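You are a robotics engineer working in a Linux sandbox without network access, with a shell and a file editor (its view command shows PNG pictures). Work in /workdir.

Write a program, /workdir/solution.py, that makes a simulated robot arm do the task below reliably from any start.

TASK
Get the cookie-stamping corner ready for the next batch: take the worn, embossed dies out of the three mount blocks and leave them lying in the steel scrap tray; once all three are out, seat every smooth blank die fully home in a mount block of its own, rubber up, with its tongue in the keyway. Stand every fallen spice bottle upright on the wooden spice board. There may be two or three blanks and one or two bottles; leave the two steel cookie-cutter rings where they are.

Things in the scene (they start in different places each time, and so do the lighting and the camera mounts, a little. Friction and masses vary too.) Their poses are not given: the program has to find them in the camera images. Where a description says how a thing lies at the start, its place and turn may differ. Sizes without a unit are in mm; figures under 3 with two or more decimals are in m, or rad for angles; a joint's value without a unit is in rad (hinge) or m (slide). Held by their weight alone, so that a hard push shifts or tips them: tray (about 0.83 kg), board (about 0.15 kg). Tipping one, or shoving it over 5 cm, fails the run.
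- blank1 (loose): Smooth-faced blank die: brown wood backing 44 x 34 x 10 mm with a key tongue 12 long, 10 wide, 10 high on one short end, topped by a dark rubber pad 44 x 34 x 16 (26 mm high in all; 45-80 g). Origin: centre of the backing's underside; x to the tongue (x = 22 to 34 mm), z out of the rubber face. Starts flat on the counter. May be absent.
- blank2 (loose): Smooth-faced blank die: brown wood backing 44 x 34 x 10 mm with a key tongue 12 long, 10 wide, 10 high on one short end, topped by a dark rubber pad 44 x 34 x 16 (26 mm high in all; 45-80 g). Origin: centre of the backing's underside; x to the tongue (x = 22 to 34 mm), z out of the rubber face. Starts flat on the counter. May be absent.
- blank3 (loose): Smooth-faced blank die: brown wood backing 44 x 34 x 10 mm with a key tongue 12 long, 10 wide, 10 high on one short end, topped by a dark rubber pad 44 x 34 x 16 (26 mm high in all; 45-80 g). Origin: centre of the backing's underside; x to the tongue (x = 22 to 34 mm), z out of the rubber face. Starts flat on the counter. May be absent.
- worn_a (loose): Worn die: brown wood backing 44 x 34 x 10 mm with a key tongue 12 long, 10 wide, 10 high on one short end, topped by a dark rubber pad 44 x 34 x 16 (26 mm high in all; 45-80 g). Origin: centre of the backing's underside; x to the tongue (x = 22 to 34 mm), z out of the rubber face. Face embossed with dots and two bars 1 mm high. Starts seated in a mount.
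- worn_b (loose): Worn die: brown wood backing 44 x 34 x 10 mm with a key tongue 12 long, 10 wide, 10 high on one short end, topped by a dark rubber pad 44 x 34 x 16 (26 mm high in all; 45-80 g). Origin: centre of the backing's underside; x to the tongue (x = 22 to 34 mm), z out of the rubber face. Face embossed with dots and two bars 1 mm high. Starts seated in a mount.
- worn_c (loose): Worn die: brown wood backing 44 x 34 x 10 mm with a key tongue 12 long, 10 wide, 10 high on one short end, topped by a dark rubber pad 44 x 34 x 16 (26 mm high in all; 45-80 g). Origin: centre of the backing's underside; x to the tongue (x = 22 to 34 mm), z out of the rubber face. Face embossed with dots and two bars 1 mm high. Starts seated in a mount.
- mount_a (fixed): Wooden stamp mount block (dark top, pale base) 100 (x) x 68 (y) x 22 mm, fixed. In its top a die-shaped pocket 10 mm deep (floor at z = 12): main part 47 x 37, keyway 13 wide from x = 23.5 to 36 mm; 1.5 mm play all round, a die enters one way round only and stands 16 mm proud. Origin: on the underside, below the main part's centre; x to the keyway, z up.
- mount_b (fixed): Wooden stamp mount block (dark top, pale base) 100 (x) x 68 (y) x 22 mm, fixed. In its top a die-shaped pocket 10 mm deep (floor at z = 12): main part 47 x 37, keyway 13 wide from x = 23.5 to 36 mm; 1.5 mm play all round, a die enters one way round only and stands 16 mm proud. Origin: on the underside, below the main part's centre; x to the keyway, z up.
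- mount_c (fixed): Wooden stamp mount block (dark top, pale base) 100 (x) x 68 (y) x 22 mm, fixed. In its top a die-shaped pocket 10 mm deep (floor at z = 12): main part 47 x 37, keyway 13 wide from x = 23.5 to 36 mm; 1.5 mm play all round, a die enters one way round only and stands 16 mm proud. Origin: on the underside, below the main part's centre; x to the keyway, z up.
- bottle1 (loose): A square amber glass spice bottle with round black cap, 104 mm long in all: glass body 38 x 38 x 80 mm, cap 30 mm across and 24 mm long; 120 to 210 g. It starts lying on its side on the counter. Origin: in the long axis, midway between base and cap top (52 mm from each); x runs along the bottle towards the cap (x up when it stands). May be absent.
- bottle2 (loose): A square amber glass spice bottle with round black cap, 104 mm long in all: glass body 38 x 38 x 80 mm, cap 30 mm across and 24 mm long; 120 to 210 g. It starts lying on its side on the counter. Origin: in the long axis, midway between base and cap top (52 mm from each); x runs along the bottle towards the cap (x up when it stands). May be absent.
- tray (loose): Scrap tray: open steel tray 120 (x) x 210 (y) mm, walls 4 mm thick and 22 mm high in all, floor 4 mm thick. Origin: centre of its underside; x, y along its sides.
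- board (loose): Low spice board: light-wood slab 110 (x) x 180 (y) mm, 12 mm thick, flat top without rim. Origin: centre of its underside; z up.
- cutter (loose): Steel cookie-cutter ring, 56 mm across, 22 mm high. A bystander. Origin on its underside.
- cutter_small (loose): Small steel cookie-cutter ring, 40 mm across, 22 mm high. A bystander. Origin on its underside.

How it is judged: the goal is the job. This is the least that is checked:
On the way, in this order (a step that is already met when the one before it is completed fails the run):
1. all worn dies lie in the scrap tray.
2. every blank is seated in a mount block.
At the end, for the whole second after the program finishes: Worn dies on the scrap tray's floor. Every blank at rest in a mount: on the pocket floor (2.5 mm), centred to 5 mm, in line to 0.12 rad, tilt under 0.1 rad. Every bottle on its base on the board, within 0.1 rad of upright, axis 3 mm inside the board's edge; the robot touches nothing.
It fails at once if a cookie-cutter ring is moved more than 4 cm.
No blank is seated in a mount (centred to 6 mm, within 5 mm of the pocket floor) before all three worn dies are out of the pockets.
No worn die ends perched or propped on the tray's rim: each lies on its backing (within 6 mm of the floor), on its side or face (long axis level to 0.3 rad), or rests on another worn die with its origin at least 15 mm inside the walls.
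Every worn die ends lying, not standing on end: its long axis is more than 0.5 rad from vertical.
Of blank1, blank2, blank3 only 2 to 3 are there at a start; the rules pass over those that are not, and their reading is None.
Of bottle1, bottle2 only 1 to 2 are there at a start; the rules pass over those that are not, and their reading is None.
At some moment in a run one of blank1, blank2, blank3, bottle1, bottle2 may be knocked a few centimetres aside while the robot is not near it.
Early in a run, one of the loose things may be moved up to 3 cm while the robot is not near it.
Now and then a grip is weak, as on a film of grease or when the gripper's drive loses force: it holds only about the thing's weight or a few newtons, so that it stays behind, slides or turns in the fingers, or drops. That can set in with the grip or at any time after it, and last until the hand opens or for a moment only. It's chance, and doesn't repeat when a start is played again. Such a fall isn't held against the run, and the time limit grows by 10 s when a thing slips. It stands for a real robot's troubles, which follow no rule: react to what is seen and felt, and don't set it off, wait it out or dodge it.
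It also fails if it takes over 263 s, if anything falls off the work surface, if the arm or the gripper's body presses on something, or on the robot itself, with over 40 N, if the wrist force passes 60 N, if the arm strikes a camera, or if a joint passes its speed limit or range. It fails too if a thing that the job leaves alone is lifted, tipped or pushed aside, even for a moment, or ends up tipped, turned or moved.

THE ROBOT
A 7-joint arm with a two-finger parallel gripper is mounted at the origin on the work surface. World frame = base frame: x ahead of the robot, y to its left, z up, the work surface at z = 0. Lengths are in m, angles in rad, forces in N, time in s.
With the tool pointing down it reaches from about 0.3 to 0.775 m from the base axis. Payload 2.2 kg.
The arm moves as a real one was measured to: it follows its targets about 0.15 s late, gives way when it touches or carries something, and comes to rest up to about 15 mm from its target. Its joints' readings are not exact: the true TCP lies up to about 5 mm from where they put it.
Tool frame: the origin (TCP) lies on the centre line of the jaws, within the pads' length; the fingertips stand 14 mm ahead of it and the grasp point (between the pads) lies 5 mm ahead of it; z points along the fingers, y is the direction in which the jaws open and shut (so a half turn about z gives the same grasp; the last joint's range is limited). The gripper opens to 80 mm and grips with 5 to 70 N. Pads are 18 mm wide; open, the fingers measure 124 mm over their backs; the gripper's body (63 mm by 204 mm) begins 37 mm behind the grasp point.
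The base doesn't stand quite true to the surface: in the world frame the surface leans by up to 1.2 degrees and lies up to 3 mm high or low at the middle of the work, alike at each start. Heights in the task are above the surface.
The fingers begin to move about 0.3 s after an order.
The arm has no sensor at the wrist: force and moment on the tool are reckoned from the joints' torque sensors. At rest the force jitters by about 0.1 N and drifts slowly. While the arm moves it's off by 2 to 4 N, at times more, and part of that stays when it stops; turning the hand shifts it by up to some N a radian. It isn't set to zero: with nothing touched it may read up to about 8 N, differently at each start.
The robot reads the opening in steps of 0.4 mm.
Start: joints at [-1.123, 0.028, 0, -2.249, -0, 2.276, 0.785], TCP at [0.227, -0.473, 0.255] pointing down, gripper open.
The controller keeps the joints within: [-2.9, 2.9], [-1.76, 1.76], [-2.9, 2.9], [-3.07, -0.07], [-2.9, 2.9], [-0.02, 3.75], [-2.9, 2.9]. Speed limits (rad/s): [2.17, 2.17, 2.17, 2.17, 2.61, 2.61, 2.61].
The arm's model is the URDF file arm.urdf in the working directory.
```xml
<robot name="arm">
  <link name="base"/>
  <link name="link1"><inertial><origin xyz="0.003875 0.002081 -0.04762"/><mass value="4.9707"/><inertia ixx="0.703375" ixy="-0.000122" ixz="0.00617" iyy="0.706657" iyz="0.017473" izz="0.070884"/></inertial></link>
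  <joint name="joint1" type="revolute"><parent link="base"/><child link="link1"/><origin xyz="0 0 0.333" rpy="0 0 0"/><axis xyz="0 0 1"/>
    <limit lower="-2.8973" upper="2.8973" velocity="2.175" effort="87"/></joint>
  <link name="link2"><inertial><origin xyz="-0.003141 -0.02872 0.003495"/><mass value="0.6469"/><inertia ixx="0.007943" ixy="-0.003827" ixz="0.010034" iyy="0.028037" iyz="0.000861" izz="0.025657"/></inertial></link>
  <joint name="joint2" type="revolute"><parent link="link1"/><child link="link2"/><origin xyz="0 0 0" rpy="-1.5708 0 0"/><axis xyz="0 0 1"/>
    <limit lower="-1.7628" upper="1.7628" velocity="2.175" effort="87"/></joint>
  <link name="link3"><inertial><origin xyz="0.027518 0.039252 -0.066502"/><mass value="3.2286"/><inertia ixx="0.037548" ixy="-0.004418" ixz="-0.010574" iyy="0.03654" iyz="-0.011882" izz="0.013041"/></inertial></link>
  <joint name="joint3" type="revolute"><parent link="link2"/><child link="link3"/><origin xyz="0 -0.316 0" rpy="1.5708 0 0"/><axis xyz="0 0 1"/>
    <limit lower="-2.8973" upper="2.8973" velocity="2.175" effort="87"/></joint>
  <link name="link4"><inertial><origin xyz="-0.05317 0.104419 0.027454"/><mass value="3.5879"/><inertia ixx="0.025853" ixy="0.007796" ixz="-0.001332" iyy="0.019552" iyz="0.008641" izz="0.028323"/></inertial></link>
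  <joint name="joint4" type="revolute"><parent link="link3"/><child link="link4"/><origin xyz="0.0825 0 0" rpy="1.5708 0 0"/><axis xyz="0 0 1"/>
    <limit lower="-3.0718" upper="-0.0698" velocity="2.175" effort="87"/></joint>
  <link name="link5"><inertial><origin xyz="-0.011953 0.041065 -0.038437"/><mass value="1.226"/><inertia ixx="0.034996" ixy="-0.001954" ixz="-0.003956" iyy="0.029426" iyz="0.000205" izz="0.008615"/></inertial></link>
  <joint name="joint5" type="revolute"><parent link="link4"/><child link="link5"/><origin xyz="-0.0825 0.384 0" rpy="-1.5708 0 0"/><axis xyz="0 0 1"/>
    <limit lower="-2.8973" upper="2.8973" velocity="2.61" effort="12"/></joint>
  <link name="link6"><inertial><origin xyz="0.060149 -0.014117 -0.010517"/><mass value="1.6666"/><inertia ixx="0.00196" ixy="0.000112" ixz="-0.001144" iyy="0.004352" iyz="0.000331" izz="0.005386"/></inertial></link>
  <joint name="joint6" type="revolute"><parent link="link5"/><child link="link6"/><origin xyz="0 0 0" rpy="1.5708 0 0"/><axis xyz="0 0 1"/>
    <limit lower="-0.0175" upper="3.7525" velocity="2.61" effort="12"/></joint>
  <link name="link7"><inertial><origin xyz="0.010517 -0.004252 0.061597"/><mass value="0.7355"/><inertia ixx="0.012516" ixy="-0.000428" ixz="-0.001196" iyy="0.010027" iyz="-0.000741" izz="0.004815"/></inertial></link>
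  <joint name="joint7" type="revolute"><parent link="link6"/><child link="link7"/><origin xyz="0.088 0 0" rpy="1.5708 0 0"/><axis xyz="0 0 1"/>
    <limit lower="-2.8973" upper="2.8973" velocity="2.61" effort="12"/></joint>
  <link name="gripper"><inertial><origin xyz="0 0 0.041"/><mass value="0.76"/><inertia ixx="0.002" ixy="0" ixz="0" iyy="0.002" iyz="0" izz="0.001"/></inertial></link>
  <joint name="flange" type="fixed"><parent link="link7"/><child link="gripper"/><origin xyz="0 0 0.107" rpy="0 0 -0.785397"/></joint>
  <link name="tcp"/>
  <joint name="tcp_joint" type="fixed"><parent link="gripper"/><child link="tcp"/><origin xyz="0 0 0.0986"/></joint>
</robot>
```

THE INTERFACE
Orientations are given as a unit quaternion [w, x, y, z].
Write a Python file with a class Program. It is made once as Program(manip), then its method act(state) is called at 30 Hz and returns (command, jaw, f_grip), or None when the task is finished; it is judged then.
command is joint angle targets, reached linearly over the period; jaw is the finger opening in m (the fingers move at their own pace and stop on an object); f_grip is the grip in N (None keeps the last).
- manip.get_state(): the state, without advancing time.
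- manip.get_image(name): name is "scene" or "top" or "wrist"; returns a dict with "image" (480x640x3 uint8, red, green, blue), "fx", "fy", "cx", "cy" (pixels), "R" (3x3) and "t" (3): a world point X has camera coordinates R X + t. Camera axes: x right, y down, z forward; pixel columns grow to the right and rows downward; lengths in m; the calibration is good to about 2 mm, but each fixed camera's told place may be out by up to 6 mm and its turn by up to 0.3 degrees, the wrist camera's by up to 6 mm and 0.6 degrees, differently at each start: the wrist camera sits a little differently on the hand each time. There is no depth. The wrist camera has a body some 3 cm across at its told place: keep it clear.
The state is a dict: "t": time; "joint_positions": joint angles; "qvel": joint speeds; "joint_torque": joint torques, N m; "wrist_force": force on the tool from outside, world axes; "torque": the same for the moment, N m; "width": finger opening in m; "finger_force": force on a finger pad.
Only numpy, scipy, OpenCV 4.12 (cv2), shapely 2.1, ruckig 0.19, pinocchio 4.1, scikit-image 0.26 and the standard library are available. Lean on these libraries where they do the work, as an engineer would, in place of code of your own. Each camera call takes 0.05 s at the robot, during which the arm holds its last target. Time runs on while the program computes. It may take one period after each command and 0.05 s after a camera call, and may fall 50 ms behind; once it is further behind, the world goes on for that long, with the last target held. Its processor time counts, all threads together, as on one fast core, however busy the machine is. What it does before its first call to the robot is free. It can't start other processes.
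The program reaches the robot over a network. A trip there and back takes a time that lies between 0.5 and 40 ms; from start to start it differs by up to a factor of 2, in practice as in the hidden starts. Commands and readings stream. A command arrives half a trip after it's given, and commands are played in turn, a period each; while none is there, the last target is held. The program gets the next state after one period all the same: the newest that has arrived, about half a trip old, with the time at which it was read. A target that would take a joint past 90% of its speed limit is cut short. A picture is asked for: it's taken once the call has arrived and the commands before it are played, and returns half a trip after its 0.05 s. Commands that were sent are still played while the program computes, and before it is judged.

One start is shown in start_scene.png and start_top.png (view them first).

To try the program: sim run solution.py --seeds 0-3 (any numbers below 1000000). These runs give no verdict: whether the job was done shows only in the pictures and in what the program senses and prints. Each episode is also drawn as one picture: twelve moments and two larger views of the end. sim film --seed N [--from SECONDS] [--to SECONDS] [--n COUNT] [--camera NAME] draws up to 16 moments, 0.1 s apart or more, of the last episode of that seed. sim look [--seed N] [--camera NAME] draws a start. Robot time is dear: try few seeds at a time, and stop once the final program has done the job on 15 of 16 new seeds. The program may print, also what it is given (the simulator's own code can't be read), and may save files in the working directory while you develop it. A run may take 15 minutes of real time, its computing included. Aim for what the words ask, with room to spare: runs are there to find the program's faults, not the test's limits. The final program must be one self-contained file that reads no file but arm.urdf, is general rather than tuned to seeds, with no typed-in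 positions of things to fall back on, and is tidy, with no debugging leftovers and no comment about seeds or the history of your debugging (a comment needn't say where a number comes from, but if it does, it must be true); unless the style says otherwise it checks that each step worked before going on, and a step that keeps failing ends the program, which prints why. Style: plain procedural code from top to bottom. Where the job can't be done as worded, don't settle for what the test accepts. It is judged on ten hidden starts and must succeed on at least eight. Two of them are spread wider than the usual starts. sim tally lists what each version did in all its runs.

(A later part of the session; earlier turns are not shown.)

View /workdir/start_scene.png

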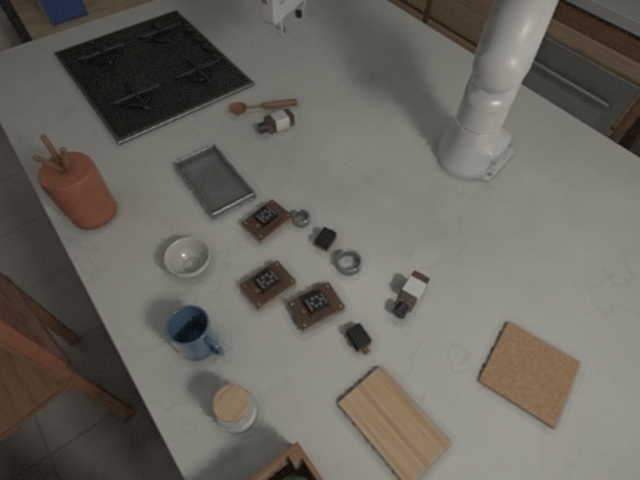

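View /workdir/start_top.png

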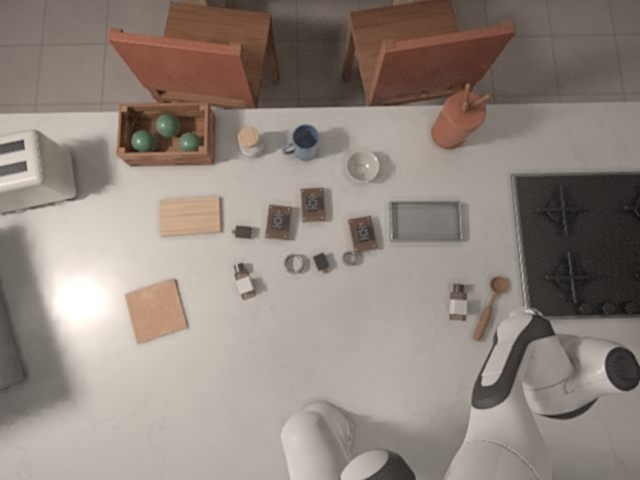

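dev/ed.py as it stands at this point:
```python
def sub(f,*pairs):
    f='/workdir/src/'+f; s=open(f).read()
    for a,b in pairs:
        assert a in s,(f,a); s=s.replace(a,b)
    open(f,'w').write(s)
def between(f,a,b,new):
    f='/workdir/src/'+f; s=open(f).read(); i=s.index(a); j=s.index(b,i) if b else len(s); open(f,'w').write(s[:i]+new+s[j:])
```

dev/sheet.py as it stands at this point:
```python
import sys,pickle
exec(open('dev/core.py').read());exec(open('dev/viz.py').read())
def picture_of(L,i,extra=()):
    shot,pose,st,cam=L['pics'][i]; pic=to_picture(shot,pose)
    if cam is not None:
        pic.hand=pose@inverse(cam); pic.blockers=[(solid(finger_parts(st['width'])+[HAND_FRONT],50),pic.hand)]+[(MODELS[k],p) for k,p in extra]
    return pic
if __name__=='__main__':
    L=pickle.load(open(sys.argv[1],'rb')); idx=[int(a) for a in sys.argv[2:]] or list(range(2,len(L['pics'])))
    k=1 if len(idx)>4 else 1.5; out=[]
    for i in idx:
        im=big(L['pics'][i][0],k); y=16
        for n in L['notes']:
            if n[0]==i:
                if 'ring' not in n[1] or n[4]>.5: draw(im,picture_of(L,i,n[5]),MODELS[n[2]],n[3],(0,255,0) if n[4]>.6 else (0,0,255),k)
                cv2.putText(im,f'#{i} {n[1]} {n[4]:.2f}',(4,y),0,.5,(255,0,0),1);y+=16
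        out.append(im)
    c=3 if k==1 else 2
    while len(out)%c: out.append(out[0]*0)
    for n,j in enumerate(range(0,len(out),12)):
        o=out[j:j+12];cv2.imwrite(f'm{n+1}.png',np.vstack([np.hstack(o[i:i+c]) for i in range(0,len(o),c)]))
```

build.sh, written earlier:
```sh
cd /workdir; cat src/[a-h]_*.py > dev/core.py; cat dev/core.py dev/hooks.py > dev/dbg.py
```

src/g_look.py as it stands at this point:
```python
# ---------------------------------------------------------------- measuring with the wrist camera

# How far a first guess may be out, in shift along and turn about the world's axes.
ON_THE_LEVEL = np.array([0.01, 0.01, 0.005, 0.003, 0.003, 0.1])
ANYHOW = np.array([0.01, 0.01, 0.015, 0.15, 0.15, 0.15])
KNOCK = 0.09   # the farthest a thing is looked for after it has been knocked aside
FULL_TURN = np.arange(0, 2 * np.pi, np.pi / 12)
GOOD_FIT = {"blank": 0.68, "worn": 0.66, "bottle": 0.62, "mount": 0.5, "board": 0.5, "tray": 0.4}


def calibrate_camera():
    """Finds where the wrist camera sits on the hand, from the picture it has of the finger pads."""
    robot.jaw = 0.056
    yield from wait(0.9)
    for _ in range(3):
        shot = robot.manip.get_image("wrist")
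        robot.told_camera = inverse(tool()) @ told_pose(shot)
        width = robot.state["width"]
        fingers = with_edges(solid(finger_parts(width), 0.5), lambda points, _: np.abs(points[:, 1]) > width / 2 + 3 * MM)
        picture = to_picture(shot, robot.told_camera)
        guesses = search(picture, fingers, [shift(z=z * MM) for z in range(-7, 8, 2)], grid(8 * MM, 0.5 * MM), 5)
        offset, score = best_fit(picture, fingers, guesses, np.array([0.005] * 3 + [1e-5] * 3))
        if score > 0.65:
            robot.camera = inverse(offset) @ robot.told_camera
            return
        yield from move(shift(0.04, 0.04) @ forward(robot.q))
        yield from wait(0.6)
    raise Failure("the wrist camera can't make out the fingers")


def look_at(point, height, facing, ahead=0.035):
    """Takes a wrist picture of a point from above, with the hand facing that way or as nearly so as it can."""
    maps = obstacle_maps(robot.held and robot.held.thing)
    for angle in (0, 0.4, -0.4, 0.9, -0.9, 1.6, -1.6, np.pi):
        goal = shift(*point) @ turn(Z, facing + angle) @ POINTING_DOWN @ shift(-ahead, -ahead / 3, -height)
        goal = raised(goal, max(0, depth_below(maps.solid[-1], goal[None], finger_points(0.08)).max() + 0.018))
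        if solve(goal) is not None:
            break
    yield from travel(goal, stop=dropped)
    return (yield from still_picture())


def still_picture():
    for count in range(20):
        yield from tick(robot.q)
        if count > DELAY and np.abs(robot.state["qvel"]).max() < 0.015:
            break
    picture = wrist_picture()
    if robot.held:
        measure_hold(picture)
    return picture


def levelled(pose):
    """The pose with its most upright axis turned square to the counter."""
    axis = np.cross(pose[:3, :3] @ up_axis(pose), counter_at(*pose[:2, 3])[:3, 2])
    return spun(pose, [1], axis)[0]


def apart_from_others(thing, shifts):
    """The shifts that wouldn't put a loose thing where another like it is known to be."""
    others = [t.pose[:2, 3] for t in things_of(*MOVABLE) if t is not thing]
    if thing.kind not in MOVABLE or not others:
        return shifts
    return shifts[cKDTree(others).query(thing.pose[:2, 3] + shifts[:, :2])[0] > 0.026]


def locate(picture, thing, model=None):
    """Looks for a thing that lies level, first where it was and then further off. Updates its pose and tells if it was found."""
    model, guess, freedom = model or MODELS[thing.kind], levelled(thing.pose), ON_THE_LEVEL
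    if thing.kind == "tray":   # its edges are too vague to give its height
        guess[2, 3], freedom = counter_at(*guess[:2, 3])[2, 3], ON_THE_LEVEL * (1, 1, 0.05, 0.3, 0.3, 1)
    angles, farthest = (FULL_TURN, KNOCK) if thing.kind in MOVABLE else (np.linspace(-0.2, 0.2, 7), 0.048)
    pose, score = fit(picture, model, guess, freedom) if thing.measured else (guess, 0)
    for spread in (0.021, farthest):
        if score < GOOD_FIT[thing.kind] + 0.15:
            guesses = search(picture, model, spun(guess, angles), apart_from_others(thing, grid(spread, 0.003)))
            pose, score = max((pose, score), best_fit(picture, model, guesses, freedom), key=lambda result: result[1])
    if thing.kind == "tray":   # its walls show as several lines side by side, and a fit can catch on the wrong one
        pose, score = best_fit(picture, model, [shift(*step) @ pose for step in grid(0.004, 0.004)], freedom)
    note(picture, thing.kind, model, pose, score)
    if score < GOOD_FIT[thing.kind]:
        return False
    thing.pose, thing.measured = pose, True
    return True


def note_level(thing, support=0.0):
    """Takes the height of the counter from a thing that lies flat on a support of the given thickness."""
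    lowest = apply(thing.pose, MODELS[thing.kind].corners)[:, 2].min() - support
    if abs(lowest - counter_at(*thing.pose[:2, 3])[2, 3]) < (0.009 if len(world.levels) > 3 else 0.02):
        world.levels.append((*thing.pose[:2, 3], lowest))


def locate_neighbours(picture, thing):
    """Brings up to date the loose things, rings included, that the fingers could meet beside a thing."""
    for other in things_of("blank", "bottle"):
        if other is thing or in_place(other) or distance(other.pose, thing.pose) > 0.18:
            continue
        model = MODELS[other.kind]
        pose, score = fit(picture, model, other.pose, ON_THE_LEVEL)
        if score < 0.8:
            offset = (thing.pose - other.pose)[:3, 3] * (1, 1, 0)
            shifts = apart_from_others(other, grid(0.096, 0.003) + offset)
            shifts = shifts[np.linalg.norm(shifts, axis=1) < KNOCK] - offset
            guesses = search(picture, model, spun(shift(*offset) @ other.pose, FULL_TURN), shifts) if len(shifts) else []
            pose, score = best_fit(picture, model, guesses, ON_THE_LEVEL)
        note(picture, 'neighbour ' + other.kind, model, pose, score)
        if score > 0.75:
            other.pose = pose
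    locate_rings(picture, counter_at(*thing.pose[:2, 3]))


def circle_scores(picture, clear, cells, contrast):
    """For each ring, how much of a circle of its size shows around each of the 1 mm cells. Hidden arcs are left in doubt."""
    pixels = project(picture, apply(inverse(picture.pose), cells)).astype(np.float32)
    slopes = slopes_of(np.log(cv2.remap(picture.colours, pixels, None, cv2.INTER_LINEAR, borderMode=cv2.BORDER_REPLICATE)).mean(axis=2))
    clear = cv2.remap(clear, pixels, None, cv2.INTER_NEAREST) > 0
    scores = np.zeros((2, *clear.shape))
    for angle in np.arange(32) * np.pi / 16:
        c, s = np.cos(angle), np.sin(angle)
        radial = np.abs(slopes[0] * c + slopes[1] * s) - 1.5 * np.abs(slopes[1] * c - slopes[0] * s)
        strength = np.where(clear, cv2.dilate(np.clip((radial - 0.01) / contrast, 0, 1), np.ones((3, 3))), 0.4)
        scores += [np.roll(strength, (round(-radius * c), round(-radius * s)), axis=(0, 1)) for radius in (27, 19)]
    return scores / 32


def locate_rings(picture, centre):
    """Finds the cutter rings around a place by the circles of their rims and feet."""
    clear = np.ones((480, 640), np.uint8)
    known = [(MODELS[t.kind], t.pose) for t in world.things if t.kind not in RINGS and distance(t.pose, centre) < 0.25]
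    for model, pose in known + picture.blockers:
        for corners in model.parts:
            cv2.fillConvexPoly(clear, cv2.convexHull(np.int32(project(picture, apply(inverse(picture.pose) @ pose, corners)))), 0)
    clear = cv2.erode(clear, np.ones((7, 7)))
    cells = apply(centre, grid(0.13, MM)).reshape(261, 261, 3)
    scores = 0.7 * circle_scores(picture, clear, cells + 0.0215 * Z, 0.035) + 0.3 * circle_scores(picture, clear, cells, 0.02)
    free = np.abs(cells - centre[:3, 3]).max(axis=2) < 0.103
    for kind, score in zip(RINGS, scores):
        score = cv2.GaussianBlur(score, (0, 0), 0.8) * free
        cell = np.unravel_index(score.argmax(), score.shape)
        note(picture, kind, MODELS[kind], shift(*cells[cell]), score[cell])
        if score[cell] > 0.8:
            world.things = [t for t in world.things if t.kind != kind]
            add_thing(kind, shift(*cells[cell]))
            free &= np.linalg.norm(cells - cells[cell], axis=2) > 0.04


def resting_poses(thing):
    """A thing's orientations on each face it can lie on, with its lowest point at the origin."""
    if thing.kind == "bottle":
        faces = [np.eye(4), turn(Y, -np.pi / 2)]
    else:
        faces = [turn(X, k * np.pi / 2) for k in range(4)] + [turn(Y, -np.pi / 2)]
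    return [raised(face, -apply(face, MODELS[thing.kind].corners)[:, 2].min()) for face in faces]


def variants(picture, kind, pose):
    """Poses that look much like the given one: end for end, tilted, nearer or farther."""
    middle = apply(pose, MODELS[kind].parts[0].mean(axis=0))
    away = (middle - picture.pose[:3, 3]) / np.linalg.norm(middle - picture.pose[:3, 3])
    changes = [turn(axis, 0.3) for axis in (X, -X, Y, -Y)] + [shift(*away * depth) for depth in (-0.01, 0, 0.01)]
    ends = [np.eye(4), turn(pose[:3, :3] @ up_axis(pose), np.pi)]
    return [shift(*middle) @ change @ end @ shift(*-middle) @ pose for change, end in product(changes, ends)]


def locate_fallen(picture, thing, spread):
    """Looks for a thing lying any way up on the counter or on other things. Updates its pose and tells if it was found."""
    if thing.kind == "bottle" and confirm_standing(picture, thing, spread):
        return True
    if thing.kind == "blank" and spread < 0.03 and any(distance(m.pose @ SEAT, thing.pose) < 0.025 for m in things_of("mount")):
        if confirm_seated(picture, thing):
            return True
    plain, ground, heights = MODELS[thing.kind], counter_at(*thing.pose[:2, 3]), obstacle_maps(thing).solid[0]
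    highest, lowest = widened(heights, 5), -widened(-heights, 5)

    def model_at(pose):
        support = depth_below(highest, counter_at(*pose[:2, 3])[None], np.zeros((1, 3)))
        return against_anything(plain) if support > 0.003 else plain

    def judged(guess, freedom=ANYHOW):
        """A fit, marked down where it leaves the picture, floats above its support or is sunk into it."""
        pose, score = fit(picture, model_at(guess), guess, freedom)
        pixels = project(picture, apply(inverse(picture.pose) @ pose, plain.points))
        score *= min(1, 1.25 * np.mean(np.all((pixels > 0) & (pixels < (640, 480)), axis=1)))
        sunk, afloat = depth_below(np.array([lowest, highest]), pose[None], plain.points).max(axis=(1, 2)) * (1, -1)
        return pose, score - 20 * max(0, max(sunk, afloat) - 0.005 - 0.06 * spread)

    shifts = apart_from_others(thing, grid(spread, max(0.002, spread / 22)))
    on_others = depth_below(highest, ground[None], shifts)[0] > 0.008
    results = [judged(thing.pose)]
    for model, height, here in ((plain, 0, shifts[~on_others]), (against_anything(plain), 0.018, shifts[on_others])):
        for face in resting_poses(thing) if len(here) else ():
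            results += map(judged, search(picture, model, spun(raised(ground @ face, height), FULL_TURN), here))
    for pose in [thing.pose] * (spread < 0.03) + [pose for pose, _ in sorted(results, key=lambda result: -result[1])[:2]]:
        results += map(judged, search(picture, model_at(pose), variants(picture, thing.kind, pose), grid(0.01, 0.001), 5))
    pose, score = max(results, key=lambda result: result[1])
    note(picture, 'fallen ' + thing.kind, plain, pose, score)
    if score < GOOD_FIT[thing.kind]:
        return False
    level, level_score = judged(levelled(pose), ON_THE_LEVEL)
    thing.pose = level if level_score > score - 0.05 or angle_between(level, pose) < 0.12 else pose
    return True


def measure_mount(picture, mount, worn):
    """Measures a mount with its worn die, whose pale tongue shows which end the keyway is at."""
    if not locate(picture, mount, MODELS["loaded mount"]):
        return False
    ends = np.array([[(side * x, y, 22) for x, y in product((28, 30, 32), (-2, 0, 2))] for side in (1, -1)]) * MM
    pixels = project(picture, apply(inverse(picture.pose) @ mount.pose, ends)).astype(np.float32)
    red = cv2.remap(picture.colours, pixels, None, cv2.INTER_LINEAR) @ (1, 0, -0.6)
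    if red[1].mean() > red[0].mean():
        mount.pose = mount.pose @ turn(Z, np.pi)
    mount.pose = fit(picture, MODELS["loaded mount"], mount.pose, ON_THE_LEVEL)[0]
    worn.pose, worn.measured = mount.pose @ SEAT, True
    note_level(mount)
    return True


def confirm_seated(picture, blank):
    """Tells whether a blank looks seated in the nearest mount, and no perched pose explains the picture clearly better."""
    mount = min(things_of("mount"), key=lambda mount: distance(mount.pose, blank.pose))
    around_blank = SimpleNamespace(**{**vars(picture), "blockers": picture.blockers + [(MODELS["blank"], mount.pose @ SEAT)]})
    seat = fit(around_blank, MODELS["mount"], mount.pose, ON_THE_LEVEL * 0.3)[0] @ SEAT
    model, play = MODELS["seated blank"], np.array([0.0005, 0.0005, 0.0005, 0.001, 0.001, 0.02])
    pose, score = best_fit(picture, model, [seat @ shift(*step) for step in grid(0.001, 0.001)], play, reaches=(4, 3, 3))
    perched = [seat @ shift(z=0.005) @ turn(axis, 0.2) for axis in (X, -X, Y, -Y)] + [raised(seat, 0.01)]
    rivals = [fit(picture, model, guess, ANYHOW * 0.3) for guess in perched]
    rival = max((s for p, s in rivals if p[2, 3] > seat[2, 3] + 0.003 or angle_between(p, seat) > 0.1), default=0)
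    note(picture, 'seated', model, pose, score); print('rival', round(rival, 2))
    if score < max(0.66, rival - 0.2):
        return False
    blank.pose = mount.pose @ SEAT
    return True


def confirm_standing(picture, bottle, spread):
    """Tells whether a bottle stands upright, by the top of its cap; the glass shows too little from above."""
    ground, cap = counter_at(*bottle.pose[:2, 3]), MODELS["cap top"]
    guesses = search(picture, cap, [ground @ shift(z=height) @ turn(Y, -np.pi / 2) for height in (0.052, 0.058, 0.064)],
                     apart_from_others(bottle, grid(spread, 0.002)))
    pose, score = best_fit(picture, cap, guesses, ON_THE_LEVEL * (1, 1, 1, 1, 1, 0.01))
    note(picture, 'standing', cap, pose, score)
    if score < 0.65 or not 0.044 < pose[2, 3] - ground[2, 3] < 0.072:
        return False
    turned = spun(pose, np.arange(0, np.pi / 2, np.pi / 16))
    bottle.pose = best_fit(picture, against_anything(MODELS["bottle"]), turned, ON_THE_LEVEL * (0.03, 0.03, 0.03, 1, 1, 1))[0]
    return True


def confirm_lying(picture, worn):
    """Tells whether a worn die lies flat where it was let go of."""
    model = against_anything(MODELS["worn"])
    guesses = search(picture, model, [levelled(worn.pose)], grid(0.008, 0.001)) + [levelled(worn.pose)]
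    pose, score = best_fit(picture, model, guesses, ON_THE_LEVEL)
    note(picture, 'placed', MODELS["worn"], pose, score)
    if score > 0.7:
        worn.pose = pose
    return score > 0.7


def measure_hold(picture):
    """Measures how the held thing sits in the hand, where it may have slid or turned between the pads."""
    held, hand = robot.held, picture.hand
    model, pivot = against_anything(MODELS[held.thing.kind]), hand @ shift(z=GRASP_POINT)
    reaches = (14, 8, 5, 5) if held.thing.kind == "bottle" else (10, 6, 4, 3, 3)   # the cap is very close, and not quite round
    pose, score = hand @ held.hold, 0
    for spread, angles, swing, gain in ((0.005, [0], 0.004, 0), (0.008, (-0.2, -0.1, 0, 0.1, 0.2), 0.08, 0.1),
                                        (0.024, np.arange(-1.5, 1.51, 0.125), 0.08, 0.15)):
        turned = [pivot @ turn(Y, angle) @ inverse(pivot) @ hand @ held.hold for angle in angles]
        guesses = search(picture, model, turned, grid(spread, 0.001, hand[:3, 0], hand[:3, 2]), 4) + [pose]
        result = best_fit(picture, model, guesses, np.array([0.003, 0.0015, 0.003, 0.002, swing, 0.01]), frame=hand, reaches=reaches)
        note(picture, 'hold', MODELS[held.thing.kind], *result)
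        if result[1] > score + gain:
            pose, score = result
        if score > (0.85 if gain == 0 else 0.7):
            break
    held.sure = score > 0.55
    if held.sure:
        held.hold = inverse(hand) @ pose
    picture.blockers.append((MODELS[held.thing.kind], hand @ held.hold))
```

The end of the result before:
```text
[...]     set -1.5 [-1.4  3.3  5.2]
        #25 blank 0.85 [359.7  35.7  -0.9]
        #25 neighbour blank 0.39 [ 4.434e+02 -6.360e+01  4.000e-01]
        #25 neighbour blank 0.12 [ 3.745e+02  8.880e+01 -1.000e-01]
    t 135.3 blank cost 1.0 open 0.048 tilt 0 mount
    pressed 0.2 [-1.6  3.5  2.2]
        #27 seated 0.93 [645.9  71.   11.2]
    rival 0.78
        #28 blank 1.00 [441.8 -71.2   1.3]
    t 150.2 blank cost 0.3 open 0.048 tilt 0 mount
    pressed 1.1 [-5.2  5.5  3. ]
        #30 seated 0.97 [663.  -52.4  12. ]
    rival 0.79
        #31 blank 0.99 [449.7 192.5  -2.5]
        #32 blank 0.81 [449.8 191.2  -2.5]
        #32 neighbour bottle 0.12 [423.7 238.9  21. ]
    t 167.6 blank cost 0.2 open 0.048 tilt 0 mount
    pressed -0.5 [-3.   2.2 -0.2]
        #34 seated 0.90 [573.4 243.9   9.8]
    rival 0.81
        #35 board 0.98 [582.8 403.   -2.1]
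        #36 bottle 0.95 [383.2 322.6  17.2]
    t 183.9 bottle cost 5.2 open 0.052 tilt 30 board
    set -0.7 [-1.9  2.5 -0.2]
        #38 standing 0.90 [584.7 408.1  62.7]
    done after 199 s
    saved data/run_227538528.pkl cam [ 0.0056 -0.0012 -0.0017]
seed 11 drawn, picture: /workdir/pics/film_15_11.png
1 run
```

```bash
cd /workdir/dev; export OMP_NUM_THREADS=1; python - <<'EOF'
from ed import *
sub('g_look.py',("score *= min(1, 1.25 * np.mean(np.all((pixels > 0) & (pixels < (640, 480)), axis=1)))","score *= np.mean(np.all((pixels > 0) & (pixels < (640, 480)), axis=1))"))
EOF
cd ..; sh dev/build.sh; python dev/sheet.py data/run_227538528.pkl 15 17 25 31 32 38
```

View /workdir/m1.png

View /workdir/pics/film_15_11.png

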